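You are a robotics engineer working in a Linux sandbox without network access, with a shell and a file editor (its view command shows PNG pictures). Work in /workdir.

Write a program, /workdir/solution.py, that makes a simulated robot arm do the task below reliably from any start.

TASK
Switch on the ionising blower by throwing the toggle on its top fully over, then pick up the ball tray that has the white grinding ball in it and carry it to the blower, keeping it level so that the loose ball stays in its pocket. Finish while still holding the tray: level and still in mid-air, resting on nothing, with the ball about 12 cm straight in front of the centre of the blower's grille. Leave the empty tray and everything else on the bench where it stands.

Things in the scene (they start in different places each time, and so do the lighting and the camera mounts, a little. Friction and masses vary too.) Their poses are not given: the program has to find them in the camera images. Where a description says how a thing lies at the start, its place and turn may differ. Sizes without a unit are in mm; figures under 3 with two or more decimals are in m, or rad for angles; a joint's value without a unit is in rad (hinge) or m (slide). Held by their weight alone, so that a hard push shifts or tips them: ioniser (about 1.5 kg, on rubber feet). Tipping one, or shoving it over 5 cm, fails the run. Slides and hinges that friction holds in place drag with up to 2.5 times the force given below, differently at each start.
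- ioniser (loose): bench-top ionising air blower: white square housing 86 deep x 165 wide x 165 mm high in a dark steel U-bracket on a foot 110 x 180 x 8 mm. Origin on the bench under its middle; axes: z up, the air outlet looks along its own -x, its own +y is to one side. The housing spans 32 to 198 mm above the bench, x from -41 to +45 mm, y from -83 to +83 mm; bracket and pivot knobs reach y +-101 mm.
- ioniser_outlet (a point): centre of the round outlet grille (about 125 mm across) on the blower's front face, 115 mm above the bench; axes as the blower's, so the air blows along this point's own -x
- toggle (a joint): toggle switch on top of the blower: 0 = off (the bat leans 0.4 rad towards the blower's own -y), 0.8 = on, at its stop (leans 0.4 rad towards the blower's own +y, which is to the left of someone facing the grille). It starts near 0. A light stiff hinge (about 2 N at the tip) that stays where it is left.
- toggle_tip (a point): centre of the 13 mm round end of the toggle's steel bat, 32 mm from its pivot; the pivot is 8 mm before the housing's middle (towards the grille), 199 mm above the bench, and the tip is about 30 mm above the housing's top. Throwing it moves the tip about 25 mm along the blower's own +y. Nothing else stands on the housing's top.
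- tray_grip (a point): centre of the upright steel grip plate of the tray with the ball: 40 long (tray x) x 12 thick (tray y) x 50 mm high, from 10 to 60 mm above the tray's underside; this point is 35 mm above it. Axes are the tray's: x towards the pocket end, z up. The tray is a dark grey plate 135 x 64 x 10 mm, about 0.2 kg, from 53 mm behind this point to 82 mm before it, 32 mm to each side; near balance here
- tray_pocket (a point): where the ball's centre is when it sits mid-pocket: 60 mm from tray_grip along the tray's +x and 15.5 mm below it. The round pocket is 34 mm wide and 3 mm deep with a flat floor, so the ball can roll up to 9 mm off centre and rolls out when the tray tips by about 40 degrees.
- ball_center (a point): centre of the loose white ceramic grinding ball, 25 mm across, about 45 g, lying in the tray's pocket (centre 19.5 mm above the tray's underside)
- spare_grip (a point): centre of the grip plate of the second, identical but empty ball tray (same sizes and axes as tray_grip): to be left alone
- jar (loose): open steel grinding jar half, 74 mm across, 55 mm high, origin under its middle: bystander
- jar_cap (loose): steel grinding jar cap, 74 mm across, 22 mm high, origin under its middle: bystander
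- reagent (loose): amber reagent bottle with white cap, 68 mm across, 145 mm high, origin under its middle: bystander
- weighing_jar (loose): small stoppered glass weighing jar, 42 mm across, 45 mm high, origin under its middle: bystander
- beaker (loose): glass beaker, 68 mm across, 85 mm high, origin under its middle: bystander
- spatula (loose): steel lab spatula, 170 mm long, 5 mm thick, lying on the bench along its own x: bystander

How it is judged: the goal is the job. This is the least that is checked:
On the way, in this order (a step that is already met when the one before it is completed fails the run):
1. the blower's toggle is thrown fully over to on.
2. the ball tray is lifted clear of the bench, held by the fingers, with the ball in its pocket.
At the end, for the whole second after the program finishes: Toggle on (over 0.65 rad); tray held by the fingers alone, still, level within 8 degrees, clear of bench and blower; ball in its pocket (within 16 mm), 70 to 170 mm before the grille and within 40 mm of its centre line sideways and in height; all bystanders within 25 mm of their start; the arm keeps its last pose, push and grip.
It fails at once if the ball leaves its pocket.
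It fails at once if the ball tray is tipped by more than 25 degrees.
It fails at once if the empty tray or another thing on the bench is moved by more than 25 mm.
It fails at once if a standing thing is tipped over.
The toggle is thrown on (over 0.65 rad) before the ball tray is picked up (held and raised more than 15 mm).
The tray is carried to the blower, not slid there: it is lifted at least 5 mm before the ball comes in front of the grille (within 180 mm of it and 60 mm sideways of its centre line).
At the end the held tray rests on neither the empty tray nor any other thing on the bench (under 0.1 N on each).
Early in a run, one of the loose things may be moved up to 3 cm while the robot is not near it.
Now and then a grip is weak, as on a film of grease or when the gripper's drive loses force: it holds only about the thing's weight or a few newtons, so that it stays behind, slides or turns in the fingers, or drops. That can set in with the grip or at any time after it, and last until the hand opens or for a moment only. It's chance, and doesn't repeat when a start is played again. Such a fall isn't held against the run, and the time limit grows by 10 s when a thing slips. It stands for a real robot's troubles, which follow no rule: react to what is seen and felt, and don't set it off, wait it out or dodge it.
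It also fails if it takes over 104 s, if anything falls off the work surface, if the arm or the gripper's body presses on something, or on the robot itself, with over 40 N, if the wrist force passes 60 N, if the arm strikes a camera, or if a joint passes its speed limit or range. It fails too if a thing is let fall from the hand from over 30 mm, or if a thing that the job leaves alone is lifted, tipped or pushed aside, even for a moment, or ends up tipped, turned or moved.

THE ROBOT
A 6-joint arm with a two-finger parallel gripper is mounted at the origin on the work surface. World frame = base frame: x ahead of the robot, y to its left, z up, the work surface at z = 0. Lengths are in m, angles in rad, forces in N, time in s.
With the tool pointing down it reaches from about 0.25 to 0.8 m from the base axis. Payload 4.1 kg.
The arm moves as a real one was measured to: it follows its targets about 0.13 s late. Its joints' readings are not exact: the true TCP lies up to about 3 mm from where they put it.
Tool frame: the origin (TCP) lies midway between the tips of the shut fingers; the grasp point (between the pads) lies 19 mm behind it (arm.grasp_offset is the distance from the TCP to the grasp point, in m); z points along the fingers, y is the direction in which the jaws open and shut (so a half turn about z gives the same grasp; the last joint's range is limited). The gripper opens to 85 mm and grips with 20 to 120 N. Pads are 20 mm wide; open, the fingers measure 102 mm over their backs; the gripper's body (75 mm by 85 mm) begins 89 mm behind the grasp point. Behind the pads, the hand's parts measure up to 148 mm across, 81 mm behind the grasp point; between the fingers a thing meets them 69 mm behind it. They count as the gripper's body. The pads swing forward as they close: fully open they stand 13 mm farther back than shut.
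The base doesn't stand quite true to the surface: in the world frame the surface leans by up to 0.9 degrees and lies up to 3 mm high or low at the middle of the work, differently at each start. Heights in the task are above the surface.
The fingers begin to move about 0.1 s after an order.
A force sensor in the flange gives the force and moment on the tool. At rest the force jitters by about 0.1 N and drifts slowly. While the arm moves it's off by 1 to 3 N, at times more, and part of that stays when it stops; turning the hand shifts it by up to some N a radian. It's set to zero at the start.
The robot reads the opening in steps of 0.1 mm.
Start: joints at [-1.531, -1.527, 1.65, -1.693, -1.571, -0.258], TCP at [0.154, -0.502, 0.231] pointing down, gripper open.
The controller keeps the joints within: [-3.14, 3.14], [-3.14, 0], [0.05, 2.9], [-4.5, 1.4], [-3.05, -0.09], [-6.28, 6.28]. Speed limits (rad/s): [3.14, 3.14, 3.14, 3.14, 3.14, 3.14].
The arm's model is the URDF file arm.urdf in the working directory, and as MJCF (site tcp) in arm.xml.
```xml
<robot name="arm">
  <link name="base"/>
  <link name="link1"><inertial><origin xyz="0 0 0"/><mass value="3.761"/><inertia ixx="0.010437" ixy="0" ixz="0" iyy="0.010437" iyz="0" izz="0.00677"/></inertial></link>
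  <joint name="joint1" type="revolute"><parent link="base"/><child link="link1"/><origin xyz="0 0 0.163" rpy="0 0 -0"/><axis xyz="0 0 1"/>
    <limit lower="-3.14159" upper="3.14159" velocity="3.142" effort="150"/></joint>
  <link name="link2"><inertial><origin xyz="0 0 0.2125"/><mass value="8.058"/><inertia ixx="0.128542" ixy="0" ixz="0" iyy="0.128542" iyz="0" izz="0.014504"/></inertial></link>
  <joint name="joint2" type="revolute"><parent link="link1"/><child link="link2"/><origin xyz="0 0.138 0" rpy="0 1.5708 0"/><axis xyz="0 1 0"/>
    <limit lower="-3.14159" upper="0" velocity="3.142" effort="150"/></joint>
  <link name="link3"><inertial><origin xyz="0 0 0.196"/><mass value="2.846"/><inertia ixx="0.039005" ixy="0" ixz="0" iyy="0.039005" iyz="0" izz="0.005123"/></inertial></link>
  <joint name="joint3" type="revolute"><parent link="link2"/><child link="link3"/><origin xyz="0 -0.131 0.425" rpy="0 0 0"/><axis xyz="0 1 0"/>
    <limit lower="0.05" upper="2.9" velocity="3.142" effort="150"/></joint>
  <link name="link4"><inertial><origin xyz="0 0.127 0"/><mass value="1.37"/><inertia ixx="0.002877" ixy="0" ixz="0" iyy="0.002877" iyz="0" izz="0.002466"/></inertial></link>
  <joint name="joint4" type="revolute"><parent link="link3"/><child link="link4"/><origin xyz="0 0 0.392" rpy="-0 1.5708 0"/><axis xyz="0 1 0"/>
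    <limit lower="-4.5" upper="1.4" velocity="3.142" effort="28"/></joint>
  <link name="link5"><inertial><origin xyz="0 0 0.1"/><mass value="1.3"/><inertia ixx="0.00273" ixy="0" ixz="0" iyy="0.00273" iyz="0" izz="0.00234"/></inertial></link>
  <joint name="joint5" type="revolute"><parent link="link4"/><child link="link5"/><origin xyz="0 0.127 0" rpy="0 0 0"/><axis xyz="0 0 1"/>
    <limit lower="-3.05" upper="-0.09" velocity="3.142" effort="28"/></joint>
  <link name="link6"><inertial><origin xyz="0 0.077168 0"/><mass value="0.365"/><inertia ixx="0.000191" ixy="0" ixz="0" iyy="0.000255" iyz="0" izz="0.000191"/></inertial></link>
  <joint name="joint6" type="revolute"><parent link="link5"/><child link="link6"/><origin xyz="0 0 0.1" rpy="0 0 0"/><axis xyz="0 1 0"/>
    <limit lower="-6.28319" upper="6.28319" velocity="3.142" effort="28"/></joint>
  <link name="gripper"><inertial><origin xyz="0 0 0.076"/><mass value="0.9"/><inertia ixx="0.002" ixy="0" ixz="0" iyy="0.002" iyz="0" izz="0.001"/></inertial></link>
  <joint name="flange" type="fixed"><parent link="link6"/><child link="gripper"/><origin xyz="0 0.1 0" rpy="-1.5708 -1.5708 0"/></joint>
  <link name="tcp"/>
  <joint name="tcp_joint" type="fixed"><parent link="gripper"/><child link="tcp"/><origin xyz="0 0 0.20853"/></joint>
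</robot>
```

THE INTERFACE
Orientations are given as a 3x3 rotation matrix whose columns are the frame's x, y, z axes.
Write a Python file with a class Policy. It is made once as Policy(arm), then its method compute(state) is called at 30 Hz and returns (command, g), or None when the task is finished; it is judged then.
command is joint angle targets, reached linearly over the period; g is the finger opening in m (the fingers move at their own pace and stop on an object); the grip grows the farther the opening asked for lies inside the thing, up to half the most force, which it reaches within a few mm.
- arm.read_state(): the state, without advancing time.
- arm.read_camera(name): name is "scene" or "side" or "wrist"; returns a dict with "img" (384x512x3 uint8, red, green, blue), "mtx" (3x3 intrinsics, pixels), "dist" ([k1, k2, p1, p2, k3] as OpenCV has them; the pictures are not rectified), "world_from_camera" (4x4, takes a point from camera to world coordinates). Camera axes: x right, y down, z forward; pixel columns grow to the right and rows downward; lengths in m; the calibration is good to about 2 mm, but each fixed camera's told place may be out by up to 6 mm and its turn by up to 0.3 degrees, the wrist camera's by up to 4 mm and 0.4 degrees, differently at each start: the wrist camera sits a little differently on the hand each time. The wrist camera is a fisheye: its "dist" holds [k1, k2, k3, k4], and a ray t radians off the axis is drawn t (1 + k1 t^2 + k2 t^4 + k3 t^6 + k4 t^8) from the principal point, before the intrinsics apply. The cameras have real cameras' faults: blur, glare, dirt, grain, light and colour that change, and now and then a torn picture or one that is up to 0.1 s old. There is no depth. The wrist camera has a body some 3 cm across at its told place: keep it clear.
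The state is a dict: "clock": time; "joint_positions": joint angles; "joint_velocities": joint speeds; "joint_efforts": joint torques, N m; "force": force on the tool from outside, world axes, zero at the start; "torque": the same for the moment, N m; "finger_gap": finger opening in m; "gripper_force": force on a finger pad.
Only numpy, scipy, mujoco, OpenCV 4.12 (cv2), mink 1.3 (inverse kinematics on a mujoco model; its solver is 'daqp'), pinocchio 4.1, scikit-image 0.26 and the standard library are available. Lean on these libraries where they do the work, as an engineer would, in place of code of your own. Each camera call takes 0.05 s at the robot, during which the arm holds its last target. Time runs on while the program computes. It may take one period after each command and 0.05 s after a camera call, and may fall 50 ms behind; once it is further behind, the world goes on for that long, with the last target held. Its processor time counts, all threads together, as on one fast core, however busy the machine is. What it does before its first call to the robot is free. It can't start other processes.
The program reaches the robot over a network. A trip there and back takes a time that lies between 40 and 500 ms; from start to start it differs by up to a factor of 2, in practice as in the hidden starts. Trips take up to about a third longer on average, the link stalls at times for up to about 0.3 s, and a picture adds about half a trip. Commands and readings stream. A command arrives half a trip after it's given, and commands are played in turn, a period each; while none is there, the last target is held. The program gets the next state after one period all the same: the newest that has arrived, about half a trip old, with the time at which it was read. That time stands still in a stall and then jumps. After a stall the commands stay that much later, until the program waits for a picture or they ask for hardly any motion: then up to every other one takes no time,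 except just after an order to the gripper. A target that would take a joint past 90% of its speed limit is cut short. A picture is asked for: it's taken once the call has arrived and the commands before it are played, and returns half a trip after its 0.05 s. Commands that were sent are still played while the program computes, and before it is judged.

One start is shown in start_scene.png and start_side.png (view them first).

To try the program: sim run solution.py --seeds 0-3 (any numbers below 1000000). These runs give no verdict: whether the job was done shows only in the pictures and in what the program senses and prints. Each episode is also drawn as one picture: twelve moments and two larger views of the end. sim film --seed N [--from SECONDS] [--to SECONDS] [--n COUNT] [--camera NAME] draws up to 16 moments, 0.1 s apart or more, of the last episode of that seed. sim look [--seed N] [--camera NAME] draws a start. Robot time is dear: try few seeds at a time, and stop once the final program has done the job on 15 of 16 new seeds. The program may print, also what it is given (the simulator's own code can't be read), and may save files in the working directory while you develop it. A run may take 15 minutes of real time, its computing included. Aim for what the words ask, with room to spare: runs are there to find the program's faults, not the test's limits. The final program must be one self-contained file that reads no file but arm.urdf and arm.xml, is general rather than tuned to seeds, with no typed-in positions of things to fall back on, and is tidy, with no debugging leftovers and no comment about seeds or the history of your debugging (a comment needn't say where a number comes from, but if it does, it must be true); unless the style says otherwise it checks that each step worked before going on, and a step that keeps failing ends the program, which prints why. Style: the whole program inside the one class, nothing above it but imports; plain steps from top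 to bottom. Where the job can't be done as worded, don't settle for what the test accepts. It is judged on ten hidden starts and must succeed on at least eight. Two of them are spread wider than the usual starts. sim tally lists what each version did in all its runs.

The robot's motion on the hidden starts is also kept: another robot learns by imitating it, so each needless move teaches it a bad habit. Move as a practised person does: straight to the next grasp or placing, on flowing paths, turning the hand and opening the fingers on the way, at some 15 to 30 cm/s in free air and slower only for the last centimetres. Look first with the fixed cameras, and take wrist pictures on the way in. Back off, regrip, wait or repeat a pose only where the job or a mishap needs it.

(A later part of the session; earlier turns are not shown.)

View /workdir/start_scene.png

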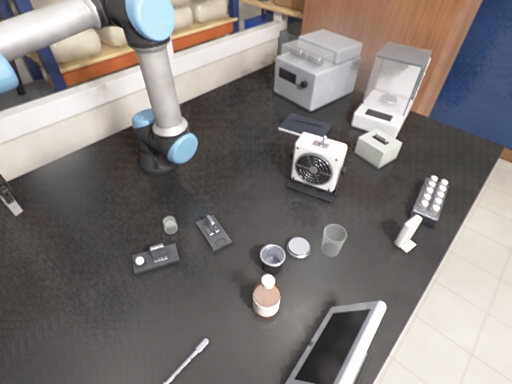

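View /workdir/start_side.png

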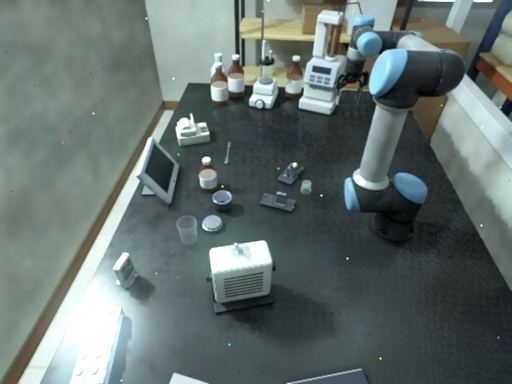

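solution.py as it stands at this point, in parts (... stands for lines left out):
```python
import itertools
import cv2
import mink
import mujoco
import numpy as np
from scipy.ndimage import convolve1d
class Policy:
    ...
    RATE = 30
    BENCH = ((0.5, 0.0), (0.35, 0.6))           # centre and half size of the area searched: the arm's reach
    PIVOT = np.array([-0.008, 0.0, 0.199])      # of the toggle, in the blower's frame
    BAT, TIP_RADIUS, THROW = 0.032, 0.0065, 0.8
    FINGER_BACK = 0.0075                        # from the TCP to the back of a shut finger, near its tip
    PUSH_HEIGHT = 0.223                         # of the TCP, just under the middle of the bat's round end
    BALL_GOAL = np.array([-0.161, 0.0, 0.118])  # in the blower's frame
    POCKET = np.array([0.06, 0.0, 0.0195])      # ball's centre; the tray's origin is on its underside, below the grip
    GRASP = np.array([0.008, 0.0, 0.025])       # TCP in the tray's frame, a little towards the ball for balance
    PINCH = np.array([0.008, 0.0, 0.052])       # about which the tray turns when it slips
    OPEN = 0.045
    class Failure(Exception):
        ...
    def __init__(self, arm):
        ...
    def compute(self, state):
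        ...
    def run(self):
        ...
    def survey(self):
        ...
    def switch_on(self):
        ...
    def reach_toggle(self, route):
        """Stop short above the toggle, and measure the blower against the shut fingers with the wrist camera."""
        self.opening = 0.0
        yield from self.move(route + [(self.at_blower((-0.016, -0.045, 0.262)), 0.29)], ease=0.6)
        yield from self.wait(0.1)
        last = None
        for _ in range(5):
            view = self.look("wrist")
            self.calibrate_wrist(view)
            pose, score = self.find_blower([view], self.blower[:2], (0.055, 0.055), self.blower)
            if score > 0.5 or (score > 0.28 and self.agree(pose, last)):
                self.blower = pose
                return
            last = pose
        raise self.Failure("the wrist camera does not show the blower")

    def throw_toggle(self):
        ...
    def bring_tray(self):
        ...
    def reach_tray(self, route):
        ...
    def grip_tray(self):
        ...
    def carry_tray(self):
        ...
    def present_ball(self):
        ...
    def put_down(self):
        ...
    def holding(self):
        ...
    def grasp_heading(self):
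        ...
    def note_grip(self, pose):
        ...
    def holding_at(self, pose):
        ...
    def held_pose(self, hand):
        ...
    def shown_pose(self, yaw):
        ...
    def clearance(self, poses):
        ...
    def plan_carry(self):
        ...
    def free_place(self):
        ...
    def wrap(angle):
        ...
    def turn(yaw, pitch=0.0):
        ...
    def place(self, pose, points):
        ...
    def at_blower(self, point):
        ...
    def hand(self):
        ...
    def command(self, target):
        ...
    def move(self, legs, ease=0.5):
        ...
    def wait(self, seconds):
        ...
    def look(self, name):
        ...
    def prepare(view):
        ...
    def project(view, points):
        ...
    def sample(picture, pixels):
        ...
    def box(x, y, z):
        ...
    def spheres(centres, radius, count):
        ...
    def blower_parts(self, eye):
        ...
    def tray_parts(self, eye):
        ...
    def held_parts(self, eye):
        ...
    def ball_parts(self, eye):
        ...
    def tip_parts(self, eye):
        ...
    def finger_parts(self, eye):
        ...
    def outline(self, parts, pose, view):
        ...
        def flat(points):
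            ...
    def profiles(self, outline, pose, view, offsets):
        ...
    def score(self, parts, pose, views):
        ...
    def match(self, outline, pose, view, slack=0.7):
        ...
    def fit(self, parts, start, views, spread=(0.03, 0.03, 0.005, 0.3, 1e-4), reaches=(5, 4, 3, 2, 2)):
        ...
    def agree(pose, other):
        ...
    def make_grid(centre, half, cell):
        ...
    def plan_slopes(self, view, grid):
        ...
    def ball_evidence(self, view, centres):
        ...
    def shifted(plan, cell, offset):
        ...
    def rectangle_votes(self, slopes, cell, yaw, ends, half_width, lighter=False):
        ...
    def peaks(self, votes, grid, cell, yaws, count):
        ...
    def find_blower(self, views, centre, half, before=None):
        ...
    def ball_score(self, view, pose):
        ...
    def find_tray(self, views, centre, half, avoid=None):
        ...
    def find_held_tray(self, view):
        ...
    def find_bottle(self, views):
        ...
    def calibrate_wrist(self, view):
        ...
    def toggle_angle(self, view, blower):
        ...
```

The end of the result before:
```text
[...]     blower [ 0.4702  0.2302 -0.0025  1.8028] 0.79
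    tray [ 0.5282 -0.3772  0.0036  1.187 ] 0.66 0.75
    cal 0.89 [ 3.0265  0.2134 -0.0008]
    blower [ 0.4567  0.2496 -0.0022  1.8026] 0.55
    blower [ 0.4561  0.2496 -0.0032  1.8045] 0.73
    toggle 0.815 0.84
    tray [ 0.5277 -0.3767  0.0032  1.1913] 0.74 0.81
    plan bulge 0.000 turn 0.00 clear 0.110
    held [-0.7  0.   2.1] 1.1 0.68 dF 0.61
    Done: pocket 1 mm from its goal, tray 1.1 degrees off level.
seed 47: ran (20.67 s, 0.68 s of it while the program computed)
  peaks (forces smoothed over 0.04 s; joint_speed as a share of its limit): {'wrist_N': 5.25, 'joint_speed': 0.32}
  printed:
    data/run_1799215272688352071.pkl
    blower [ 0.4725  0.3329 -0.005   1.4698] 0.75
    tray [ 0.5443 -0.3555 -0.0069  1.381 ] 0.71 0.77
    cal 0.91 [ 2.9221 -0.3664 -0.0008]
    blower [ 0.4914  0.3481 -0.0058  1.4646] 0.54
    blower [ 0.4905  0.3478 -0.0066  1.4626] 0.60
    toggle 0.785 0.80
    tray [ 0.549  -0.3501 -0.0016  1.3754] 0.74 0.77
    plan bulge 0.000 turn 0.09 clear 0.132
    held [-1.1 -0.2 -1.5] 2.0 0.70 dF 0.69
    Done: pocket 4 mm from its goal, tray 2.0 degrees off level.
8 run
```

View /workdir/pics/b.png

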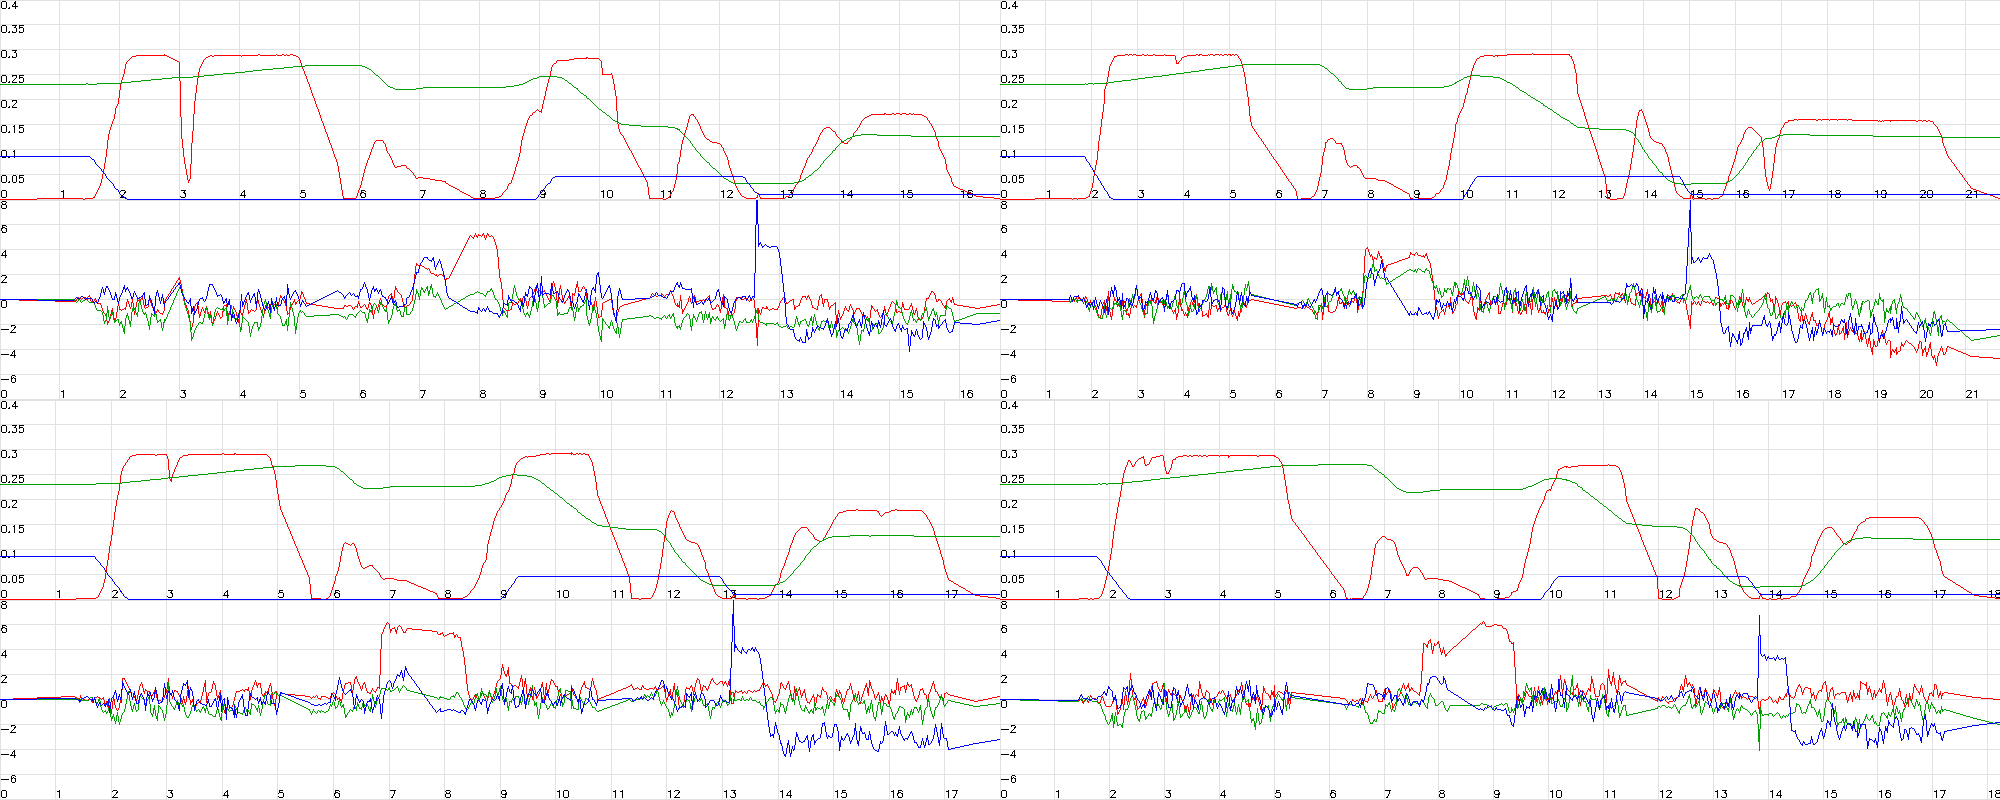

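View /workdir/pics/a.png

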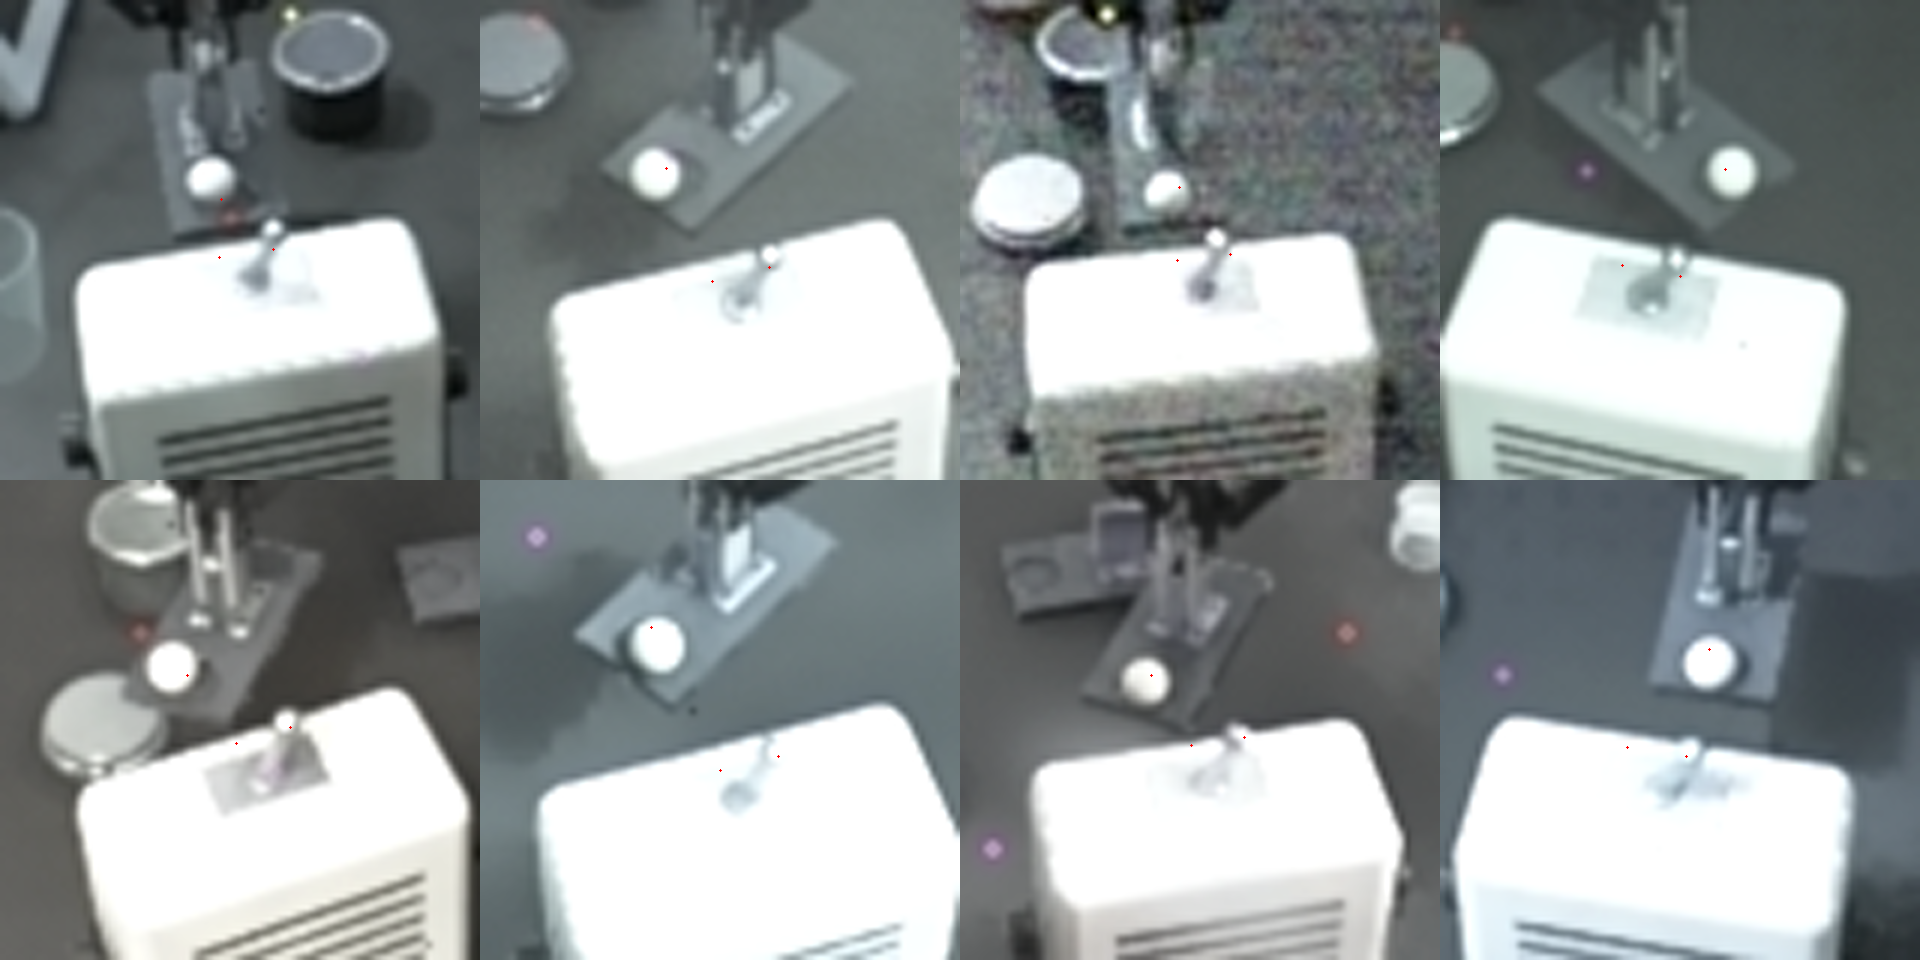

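```bash
cd /workdir; sed -i 's/(score > 0.28 and self.agree/(score > 0.2 and self.agree/' solution.py; sim film --seed 44 --from 15.5 --to 27.5 --n 16 --camera scene; sed -n '305,700p' solution.py
```

```text
picture: /workdir/pics/part_0_44.png

    def free_place(self):
        """The nearest pose at which the held tray can stand: on bench that showed no edges, or where it came from."""
        here = self.held_pose(self.target)
        spots = self.make_grid(here[:2], (0.2, 0.2), 0.02).reshape(-1, 3)
        poses = np.c_[spots, np.full(len(spots), here[3]), np.zeros(len(spots))]
        footprint = self.make_grid((0.015, 0), (0.095, 0.06), 0.006).reshape(-1, 3) @ self.turn(here[3]).T
        plain = (np.linalg.norm(self.overview["slope"], axis=2) < 5).astype(np.float32)
        free = self.sample(plain, self.project(self.overview, spots[:, None] + footprint)).mean(axis=1) > 0.995
        free &= (self.clearance(poses) > 0.02) & (np.hypot(spots[:, 0], spots[:, 1]) < 0.75)
        pose = min([self.tray, *poses[free]], key=lambda p: np.linalg.norm((p - here)[:2])).copy()
        to_tray, to_blower = (np.linalg.norm((pose - known)[:2]) for known in (self.tray, self.blower))
        pose[2] = (self.tray[2] * to_blower + self.blower[2] * to_tray) / (to_tray + to_blower)
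        return pose

    # ------------------------------------------------------------------ moving

    @staticmethod
    def wrap(angle):
        return (angle + np.pi) % (2 * np.pi) - np.pi

    @staticmethod
    def turn(yaw, pitch=0.0):
        c, s, cp, sp = np.cos(yaw), np.sin(yaw), np.cos(pitch), np.sin(pitch)
        return np.array([[c * cp, -s, c * sp], [s * cp, c, s * sp], [-sp, 0, cp]])

    def place(self, pose, points):
        """World coordinates of points given in the frame of a thing at this pose."""
        return np.asarray(points) @ self.turn(*pose[3:]).T + pose[:3]

    def at_blower(self, point):
        """The hand's pose at a point in the blower's frame, with the camera on the grille's side."""
        return np.r_[self.place(self.blower, point), self.target[3] + self.wrap(self.blower[3] + np.pi - self.target[3]), 0]

    def hand(self):
        """The hand's pose by the joints' readings."""
        self.kinematics.update(np.array(self.state["joint_positions"]))
        frame = self.kinematics.get_transform_frame_to_world("tcp", "site").as_matrix()
        return np.r_[frame[:3, 3], np.arctan2(frame[1, 0], frame[0, 0]), -np.arcsin(frame[2, 0])]

    def command(self, target):
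        frame = np.eye(4)
        frame[:3, :3], frame[:3, 3] = self.turn(*target[3:]) * (1, -1, -1), target[:3]
        self.task.set_target(mink.SE3.from_matrix(frame))
        self.kinematics.update(self.joints)
        for _ in range(2):
            self.kinematics.integrate_inplace(mink.solve_ik(self.kinematics, [self.task], 1.0, "daqp", 1e-6), 1.0)
        self.last_step, self.target, self.joints = target - self.target, target, self.kinematics.q.copy()
        return self.joints, self.opening

    def move(self, legs, ease=0.5):
        """Run through (pose, speed) legs without stopping; the start, corners and end are eased over some seconds."""
        path = [self.target]
        for goal, speed in legs:
            seconds = np.linalg.norm((goal - path[-1]) * (1, 1, 1, 0.14, 0.2)) / speed
            path += list(np.linspace(path[-1], goal, max(1, round(seconds * self.RATE)) + 1)[1:])
        half = round(ease * self.RATE / 2)
        window = np.hanning(2 * half + 3)[1:-1]
        path = np.pad(path, ((half, half + 1), (0, 0)), "edge")
        path = convolve1d(path, window / window.sum(), axis=0, mode="nearest")
        # Speed left over from a move that was broken off fades out.
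        ticks = np.arange(len(path))
        path += np.outer(ticks * np.maximum(1 - ticks / min(len(path) - 2, 20), 0) ** 3, self.last_step)
        for target in path[1:]:
            yield self.command(target)

    def wait(self, seconds):
        for _ in range(round(seconds * self.RATE)):
            yield self.joints, self.opening

    # ------------------------------------------------------------------ pictures

    def look(self, name):
        view = dict(self.arm.read_camera(name))
        if name == "wrist":
            view["world_from_camera"] = np.array(view["world_from_camera"])
            view["world_from_camera"][:3, 3] -= self.turn(*self.target[3:]) @ self.camera_error
        return self.prepare(view)

    @staticmethod
    def prepare(view):
        """Add a grey picture and its gradient, scaled by the local grain, to a camera reading."""
        grey = cv2.GaussianBlur(np.sqrt(view["img"].astype(np.float32).mean(axis=2) + 4.0), (0, 0), 0.8)
        slope = np.dstack([cv2.Sobel(grey, cv2.CV_32F, *order, scale=0.125) for order in ((1, 0), (0, 1))])
        grain = np.exp(cv2.blur(np.log(np.hypot(slope[..., 0], slope[..., 1]) + 0.01), (41, 41)))
        view.update(grey=grey, slope=slope / grain[..., None], eye=view["world_from_camera"][:3, 3])
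        return view

    @staticmethod
    def project(view, points):
        """Pixels of world points (any leading shape); points far outside the view land off the picture."""
        pose, k, mtx = view["world_from_camera"], view["dist"], view["mtx"]
        x, y, z = np.moveaxis((points - pose[:3, 3]) @ pose[:3, :3], -1, 0)
        if len(k) == 4:
            r = np.hypot(x, y) + 1e-9
            t = np.minimum(np.arctan2(r, z), 1.6)
            scale = t * np.polyval([*k[::-1], 1.0], t * t) / r
            u, v = x * scale, y * scale
        else:
            x, y = x / np.maximum(z, 1e-3), y / np.maximum(z, 1e-3)
            r2 = np.minimum(x * x + y * y, 1.5)
            scale = np.polyval([k[4], k[1], k[0], 1.0], r2)
            u = x * scale + 2 * k[2] * x * y + k[3] * (r2 + 2 * x * x)
            v = y * scale + 2 * k[3] * x * y + k[2] * (r2 + 2 * y * y)
        return np.stack([mtx[0, 0] * u + mtx[0, 2], mtx[1, 1] * v + mtx[1, 2]], axis=-1)

    @staticmethod
    def sample(picture, pixels):
        """Values of a picture at a 2-D array of pixels, zero outside it."""
        return cv2.remap(picture, pixels.astype(np.float32), None, cv2.INTER_LINEAR)

    # ------------------------------------------------------------------ shapes
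    # A shape is a function of the eye's place in the thing's frame. It lists convex parts, front to back, as
    # (points, contrast, hides): contrast is 1 if lighter than what is around it, -1 if darker, 0 if either,
    # and None for a part that only hides.

    @staticmethod
    def box(x, y, z):
        return np.array(list(itertools.product(x, y, z)), float)

    @staticmethod
    def spheres(centres, radius, count):
        i = np.arange(count) + 0.5
        z = 1 - 2 * i / count
        unit = np.c_[np.sqrt(1 - z * z) * np.cos(2.39996 * i), np.sqrt(1 - z * z) * np.sin(2.39996 * i), z]
        return (np.atleast_2d(centres)[:, None] + radius * unit).reshape(-1, 3)

    def blower_parts(self, eye):
        """The housing with its rounded edges, and the round grille or the rear vents if they face the eye."""
        r = 0.011
        corners = self.box((r - 0.041, 0.045 - r), (r - 0.0825, 0.0825 - r), (r + 0.032, 0.198 - r))
        parts = [(self.spheres(corners, r, 100), 1, False)]
        facing = eye[0] / np.linalg.norm(eye - (0, 0, 0.115))
        if facing < -0.45:
            a = np.linspace(0, 2 * np.pi, 24, endpoint=False)
            parts.append((np.c_[np.full(24, -0.043), 0.064 * np.cos(a), 0.115 + 0.064 * np.sin(a)], -1, False))
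        elif facing > 0.45:
            parts.append((self.box((0.045,), (-0.055, 0.055), (0.063, 0.162)), -1, False))
        return parts

    def tray_parts(self, eye):
        """The grip plate's top, the grip plate, its flange and the tray's top face."""
        parts = [(self.box((-0.02, 0.02), (-0.006, 0.006), (0.06,)), 0, False),
                 (self.box((-0.02, 0.02), (-0.006, 0.006), (0.013, 0.06)), 0, True),
                 (self.box((-0.02, 0.02), (-0.017, 0.017), (0.012,)), 0, False),
                 (self.box((-0.053, 0.08), (-0.032, 0.032), (0.01,)), 0, False)]
        # The flange under the grip plate can't be made out from far away.
        return parts if np.linalg.norm(eye) < 0.6 else parts[:2] + parts[3:]

    def held_parts(self, eye):
        """The tray, less the part that the hand hides, with its origin where the pads pinch it."""
        hidden = self.box(np.sign(eye[0]) * np.array([-0.1, -0.005]), (-0.045, 0.045), (0.012,))
        return [(points - self.PINCH, *rest) for points, *rest in [(hidden, None, True)] + self.tray_parts(eye)]

    def ball_parts(self, eye):
        return [(self.spheres((0, 0, 0), 0.0125, 200), 1, False)]

    def tip_parts(self, eye):
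        return [(self.spheres((0, 0, 0), self.TIP_RADIUS, 200), -1, False)]

    def finger_parts(self, eye):
        """The shut fingertips' side that faces the wrist camera, in the hand's frame."""
        side = np.vstack([self.box((0.008,), (-0.0067, 0.0067), (0.0,)), self.box((0.008,), (-0.0085, 0.0085), (0.03,))])
        return [(self.box((0.008,), (-0.02, 0.02), (0.028, 0.04)), None, True), (side, -1, False)]

    def outline(self, parts, pose, view):
        """A thing's outline in a view: points and tangents in the thing's frame, and each point's contrast."""
        eye = (view["eye"] - pose[:3]) @ self.turn(*pose[3:])
        shapes = parts(eye)
        x, y, z = shapes[-1][0].mean(axis=0) - eye
        axes = self.turn(np.arctan2(y, x), np.arctan2(np.hypot(x, y), z))

        def flat(points):
            local = (points - eye) @ axes
            return view["mtx"][0, 0] * local[:, :2] / local[:, 2:]

        found, covers = [], []
        for cloud, contrast, hides in shapes:
            ring = cloud[cv2.convexHull(flat(cloud).astype(np.float32), returnPoints=False)[:, 0]]
            ring = np.vstack([ring, ring[:1]])
            along = np.r_[0, np.cumsum(np.linalg.norm(np.diff(flat(ring), axis=0), axis=1))]
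            at = np.arange(1.0, along[-1], max(2.0, along[-1] / 150))
            points = np.column_stack([np.interp(at, along, c) for c in ring.T])
            tangents = np.diff(ring, axis=0)[np.searchsorted(along, at) - 1]
            tangents /= np.linalg.norm(tangents, axis=1, keepdims=True)
            seen = np.ones(len(points), bool)
            for cover in covers:
                seen &= [cv2.pointPolygonTest(cover, tuple(p), True) < -1.0 for p in flat(points)]
            if hides:
                covers.append(flat(ring).astype(np.float32))
            if contrast is not None:
                found.append(np.c_[points, tangents, np.full(len(points), contrast)][seen])
        found = np.vstack(found)
        return found[:, :3], found[:, 3:6], found[:, 6]

    def profiles(self, outline, pose, view, offsets):
        """An outline's pixels and inward normals, and the gradient across and along it at offsets from it."""
        points, tangents, contrast = outline
        pixels = self.project(view, self.place(pose, points))
        along = self.project(view, self.place(pose, points + 1e-4 * tangents)) - pixels
        along /= np.linalg.norm(along, axis=1, keepdims=True) + 1e-12
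        normals = np.c_[-along[:, 1], along[:, 0]]
        slope = self.sample(view["slope"], pixels[:, None] + offsets[:, None] * normals[:, None])
        across = np.einsum("nkd,nd->nk", slope, normals)
        across = np.where(contrast[:, None] == 0, np.abs(across), across * contrast[:, None])
        return pixels, normals, across, np.abs(np.einsum("nkd,nd->nk", slope, along))

    def score(self, parts, pose, views):
        """How well a thing at this pose agrees with the views: 1 at best."""
        return np.mean([self.match(self.outline(parts, pose, view), pose, view) for view in views])

    def match(self, outline, pose, view, slack=0.7):
        """How well an outline at this pose agrees with a picture, give or take some pixels: 1 at best."""
        _, _, across, along = self.profiles(outline, pose, view, slack * np.array([-1.0, 0.0, 1.0]))
        return np.mean(np.max((across * np.abs(across) - along ** 2) / (across ** 2 + along ** 2 + 4.0), axis=1))

    def fit(self, parts, start, views, spread=(0.03, 0.03, 0.005, 0.3, 1e-4), reaches=(5, 4, 3, 2, 2)):
        """Pull a pose onto the edges within reach (pixels); spread is how far off the starting pose may be."""
        pose = np.array(start, float)
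        outlines = [self.outline(parts, pose, view) for view in views]
        for reach in reaches:
            offsets = np.arange(-reach, reach + 0.01, 0.5)
            rows, misses = [np.diag(np.reciprocal(spread))], [(start - pose) / spread]
            for view, outline in zip(views, outlines):
                pixels, normals, across, along = self.profiles(outline, pose, view, offsets)
                merit = np.maximum(across - along, 0)
                best = np.clip(np.argmax(merit * np.exp(-0.5 * (offsets / reach) ** 2), axis=1), 2, len(offsets) - 3)
                index = np.arange(len(best))
                low, mid, high = (across[index, best + k] for k in (-2, 0, 2))
                miss = offsets[best] + np.clip((high - low) / (2 * np.maximum(2 * mid - low - high, 1e-6)), -0.7, 0.7)
                strength = merit[index, best] ** 2
                weight = 0.5 * np.sqrt(strength / (strength + 4.0)) / (1 + (2 * miss / reach) ** 2)
                moved = [self.project(view, self.place(pose + step, outline[0])) - pixels for step in 1e-4 * np.eye(5)]
                rows.append(np.einsum("pnd,nd->np", np.array(moved), normals) * 1e4 * weight[:, None])
                misses.append(miss * weight)
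            pose += np.linalg.lstsq(np.vstack(rows), np.concatenate(misses), rcond=None)[0]
        return pose

    # ------------------------------------------------------------------ finding things

    @staticmethod
    def agree(pose, other):
        return other is not None and np.linalg.norm((pose - other)[:2]) < 0.002

    @staticmethod
    def make_grid(centre, half, cell):
        x, y = (np.arange(c - h, c + h, cell) for c, h in zip(centre, half))
        return np.dstack([*np.meshgrid(x, y, indexing="ij"), np.zeros((len(x), len(y)))])

    def plan_slopes(self, view, grid):
        """The picture's gradient on a level grid, in the grid's axes, squashed to under unit length."""
        pixels = self.project(view, grid).astype(np.float32)
        slope = self.sample(view["slope"], pixels)
        size = np.hypot(slope[..., 0], slope[..., 1])
        plan = np.dstack([(slope * np.gradient(pixels, axis=axis)).sum(axis=2) for axis in (0, 1)])
        return plan * (size / np.sqrt(size ** 2 + 4.0) / (np.hypot(plan[..., 0], plan[..., 1]) + 1e-9))[..., None]

    def ball_evidence(self, view, centres):
        """How much each of a 2-D array of world points looks like the centre of the white ball: 0 to 1."""
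        pixels = self.project(view, centres)
        radius = view["mtx"][0, 0] * 0.0125 / np.linalg.norm(centres - view["eye"], axis=-1, keepdims=True)
        spokes = [radius * (np.cos(a), np.sin(a)) for a in np.arange(8) * np.pi / 4]
        steps = [self.sample(view["grey"], pixels + 0.5 * s) - self.sample(view["grey"], pixels + 1.45 * s) for s in spokes]
        step = np.maximum(np.sort(steps, axis=0)[1:4].mean(axis=0), 0)
        return step / (step + 0.15 * self.sample(view["grey"], pixels) + 1e-6)

    @staticmethod
    def shifted(plan, cell, offset):
        """For each cell of a plan, less its 10 cm border, the value at this offset from it."""
        pad = round(0.1 / cell)
        i, j = np.rint(offset / cell).astype(int) + pad
        return plan[i:i + plan.shape[0] - 2 * pad, j:j + plan.shape[1] - 2 * pad]

    def rectangle_votes(self, slopes, cell, yaw, ends, half_width, lighter=False):
        """Mean edge evidence along a level rectangle turned by yaw, with its origin at each cell of a plan."""
        axes = self.turn(yaw)[:2, :2].astype(np.float32)
        u, v = (np.array([slope @ axis for slope in slopes]) for axis in axes.T)
        u, v = (u * np.abs(u), v * np.abs(v)) if lighter else (u * u - v * v, v * v - u * u)
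        u, v = (cv2.GaussianBlur(m.mean(axis=0), (3, 3), 0.7) for m in (u, v))
        far = -1 if lighter else 1
        xs, ys = np.arange(ends[0] + 0.005, ends[1], 0.01), np.arange(0.004 - half_width, half_width, 0.008)
        sides = [(u, [(ends[0], y) for y in ys]), (far * u, [(ends[1], y) for y in ys]),
                 (v, [(x, -half_width) for x in xs]), (far * v, [(x, half_width) for x in xs])]
        votes = [self.shifted(plan, cell, axes @ point) for plan, points in sides for point in points]
        return sum(votes) / len(votes)

    def peaks(self, votes, grid, cell, yaws, count):
        """The best few poses, over 2 cm apart, in a stack of votes with a layer for each yaw."""
        grid, best, poses = self.shifted(grid, cell, np.zeros(2)), np.max(votes, axis=0), []
        for _ in range(count):
            i, j = np.unravel_index(np.argmax(best), best.shape)
            poses.append(np.r_[grid[i, j], yaws[np.argmax([layer[i, j] for layer in votes])], 0.0])
            best[np.linalg.norm(grid - grid[i, j], axis=2) < 0.022] = -np.inf
        return poses

    def find_blower(self, views, centre, half, before=None):
        """The blower's pose within an area, and its score. An earlier pose tells its front from its back."""
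        cell = 0.005 if before is None else 0.003
        grid = self.make_grid(centre, np.add(half, 0.1), cell)
        slopes = [self.plan_slopes(view, grid + (0, 0, 0.194)) for view in views]
        yaws = np.radians(np.arange(0, 180, 7.5)) if before is None else before[3] + np.radians(np.arange(-30, 31, 3))
        votes = [self.rectangle_votes(slopes, cell, yaw, (-0.04, 0.044), 0.081, lighter=True) for yaw in yaws]
        poses = [self.fit(self.blower_parts, pose + (0, 0, 0, flip, 0), views, reaches=(7, 5, 4, 3, 2, 2))
                 for pose in self.peaks(votes, grid, cell, yaws, 4) for flip in ((0, np.pi) if before is None else (0,))]
        scores = [self.score(self.blower_parts, pose, views) for pose in poses]
        return self.fit(self.blower_parts, poses[np.argmax(scores)], views), max(scores)

    def ball_score(self, view, pose):
        """How clearly a view shows a white, round ball somewhere in the pocket of a tray at this pose: 0 to 1."""
        centres = self.place(pose, self.make_grid((0, 0), (0.0121, 0.0121), 0.002) + self.POCKET)
        evidence = self.ball_evidence(view, centres).ravel()
        outline = self.outline(self.ball_parts, np.r_[self.place(pose, self.POCKET), 0, 0], view)
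        likeliest = centres.reshape(-1, 3)[np.argsort(-evidence)[:10]]
        roundness = max(self.match(outline, np.r_[centre, 0, 0], view) for centre in likeliest)
        return np.sqrt(evidence.max() * max(roundness, 0))

    def find_tray(self, views, centre, half, avoid=None):
        """The ball tray's pose within an area, away from a pose to avoid, and the scores of its outline and ball."""
        cell = 0.003
        grid = self.make_grid(centre, np.add(half, 0.1), cell)
        plate, top = ([self.plan_slopes(view, grid + (0, 0, z)) for view in views] for z in (0.009, 0.06))
        ball = np.mean([self.ball_evidence(view, grid + (0, 0, self.POCKET[2])) for view in views], axis=0)
        ball = cv2.dilate(ball, np.ones((5, 5), np.uint8))
        yaws = np.radians(np.arange(0, 360, 7.5))
        votes = [self.rectangle_votes(plate, cell, yaw, (-0.053, 0.08), 0.032)
                 + 0.3 * self.rectangle_votes(top, cell, yaw, (-0.02, 0.02), 0.006)
                 + 0.6 * self.shifted(ball, cell, self.turn(yaw)[:2] @ self.POCKET) for yaw in yaws]
        found = []
        for pose in self.peaks(votes, grid, cell, yaws, 8):
            if avoid is not None and np.linalg.norm((pose - avoid)[:2]) < 0.03:
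                continue
            pose = self.fit(self.tray_parts, pose, views, reaches=(4, 3, 2, 2))
            found.append((pose, self.score(self.tray_parts, pose, views), max(self.ball_score(view, pose) for view in views)))
        return max(found, key=lambda f: f[1] * f[2])

    def find_held_tray(self, view):
        """The held tray's pose and its score, allowing for its having slid down or turned between the pads."""
        expected = self.held_pose(self.target)
        expected[:3] = self.place(expected, self.PINCH)
        outline = self.outline(self.held_parts, expected, view)
        tries = [expected + (0, 0, -slide, 0, tilt)
                 for slide in np.arange(0, 0.036, 0.005) for tilt in np.radians(np.arange(-24, 25, 3))]
        tries.sort(key=lambda pose: -self.match(outline, pose, view, slack=1.5))
        poses = [self.fit(self.held_parts, pose, [view], (0.0005, 0.001, 0.003, 0.01, 0.05), (4, 3, 2, 2))
                 for pose in [expected] + tries[:4]]
        scores = [self.score(self.held_parts, pose, [view]) for pose in poses]
        pose = poses[np.argmax(scores)]
        return np.r_[self.place(pose, -self.PINCH), pose[3:]], max(scores)

    def find_bottle(self, views):
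        """Where the reagent bottle stands: all views show amber at its shoulder and white at its cap."""
        grid, agreed = self.make_grid(*self.BENCH, 0.005), 1.0
        for view in views:
            colour = cv2.GaussianBlur(view["img"].astype(np.float32), (0, 0), 1.5)
            colour *= colour.mean() / colour.mean(axis=(0, 1))
            amber = np.maximum(colour[..., 0] - colour[..., 1:].mean(axis=2), 0) / (colour.sum(axis=2) + 30)
            shoulder = sum(self.sample(amber, self.project(view, grid + (0, 0, z))) for z in (0.075, 0.09, 0.105))
            agreed = agreed * shoulder * self.sample(view["grey"], self.project(view, grid + (0, 0, 0.138))) ** 2
        return grid[np.unravel_index(np.argmax(cv2.GaussianBlur(agreed, (0, 0), 1.5)), agreed.shape)][:2]

    def calibrate_wrist(self, view):
        """If a view shows the shut fingertips clearly, learn the wrist camera's offset from them and correct it."""
        seen = self.fit(self.finger_parts, self.target, [view], (0.004, 0.004, 1e-4, 1e-4, 1e-4), (7, 6, 4, 3, 2, 2))
        if self.score(self.finger_parts, seen, [view]) > 0.3:
            error = (seen - self.target)[:3]
            self.camera_error = self.camera_error + error @ self.turn(self.target[3])
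            view["world_from_camera"][:3, 3] -= error
            view["eye"] = view["world_from_camera"][:3, 3]

    def toggle_angle(self, view, blower):
        """The toggle's angle, from where its round end lies against the housing, and how clearly that shows."""
        outline = self.outline(self.tip_parts, np.r_[self.place(blower, self.PIVOT + (0, 0, self.BAT)), 0, 0], view)
        tries = []
        for angle, x in itertools.product(np.arange(-0.1, 0.95, 0.015), (-0.002, -0.001, 0, 0.001, 0.002)):
            lean = angle - self.THROW / 2
            tip = self.place(blower, self.PIVOT + (x, self.BAT * np.sin(lean), self.BAT * np.cos(lean)))
            tries.append((angle, self.match(outline, np.r_[tip, 0, 0], view, slack=0.0)))
        return max(tries, key=lambda t: t[1])
```

View /workdir/pics/part_0_44.png

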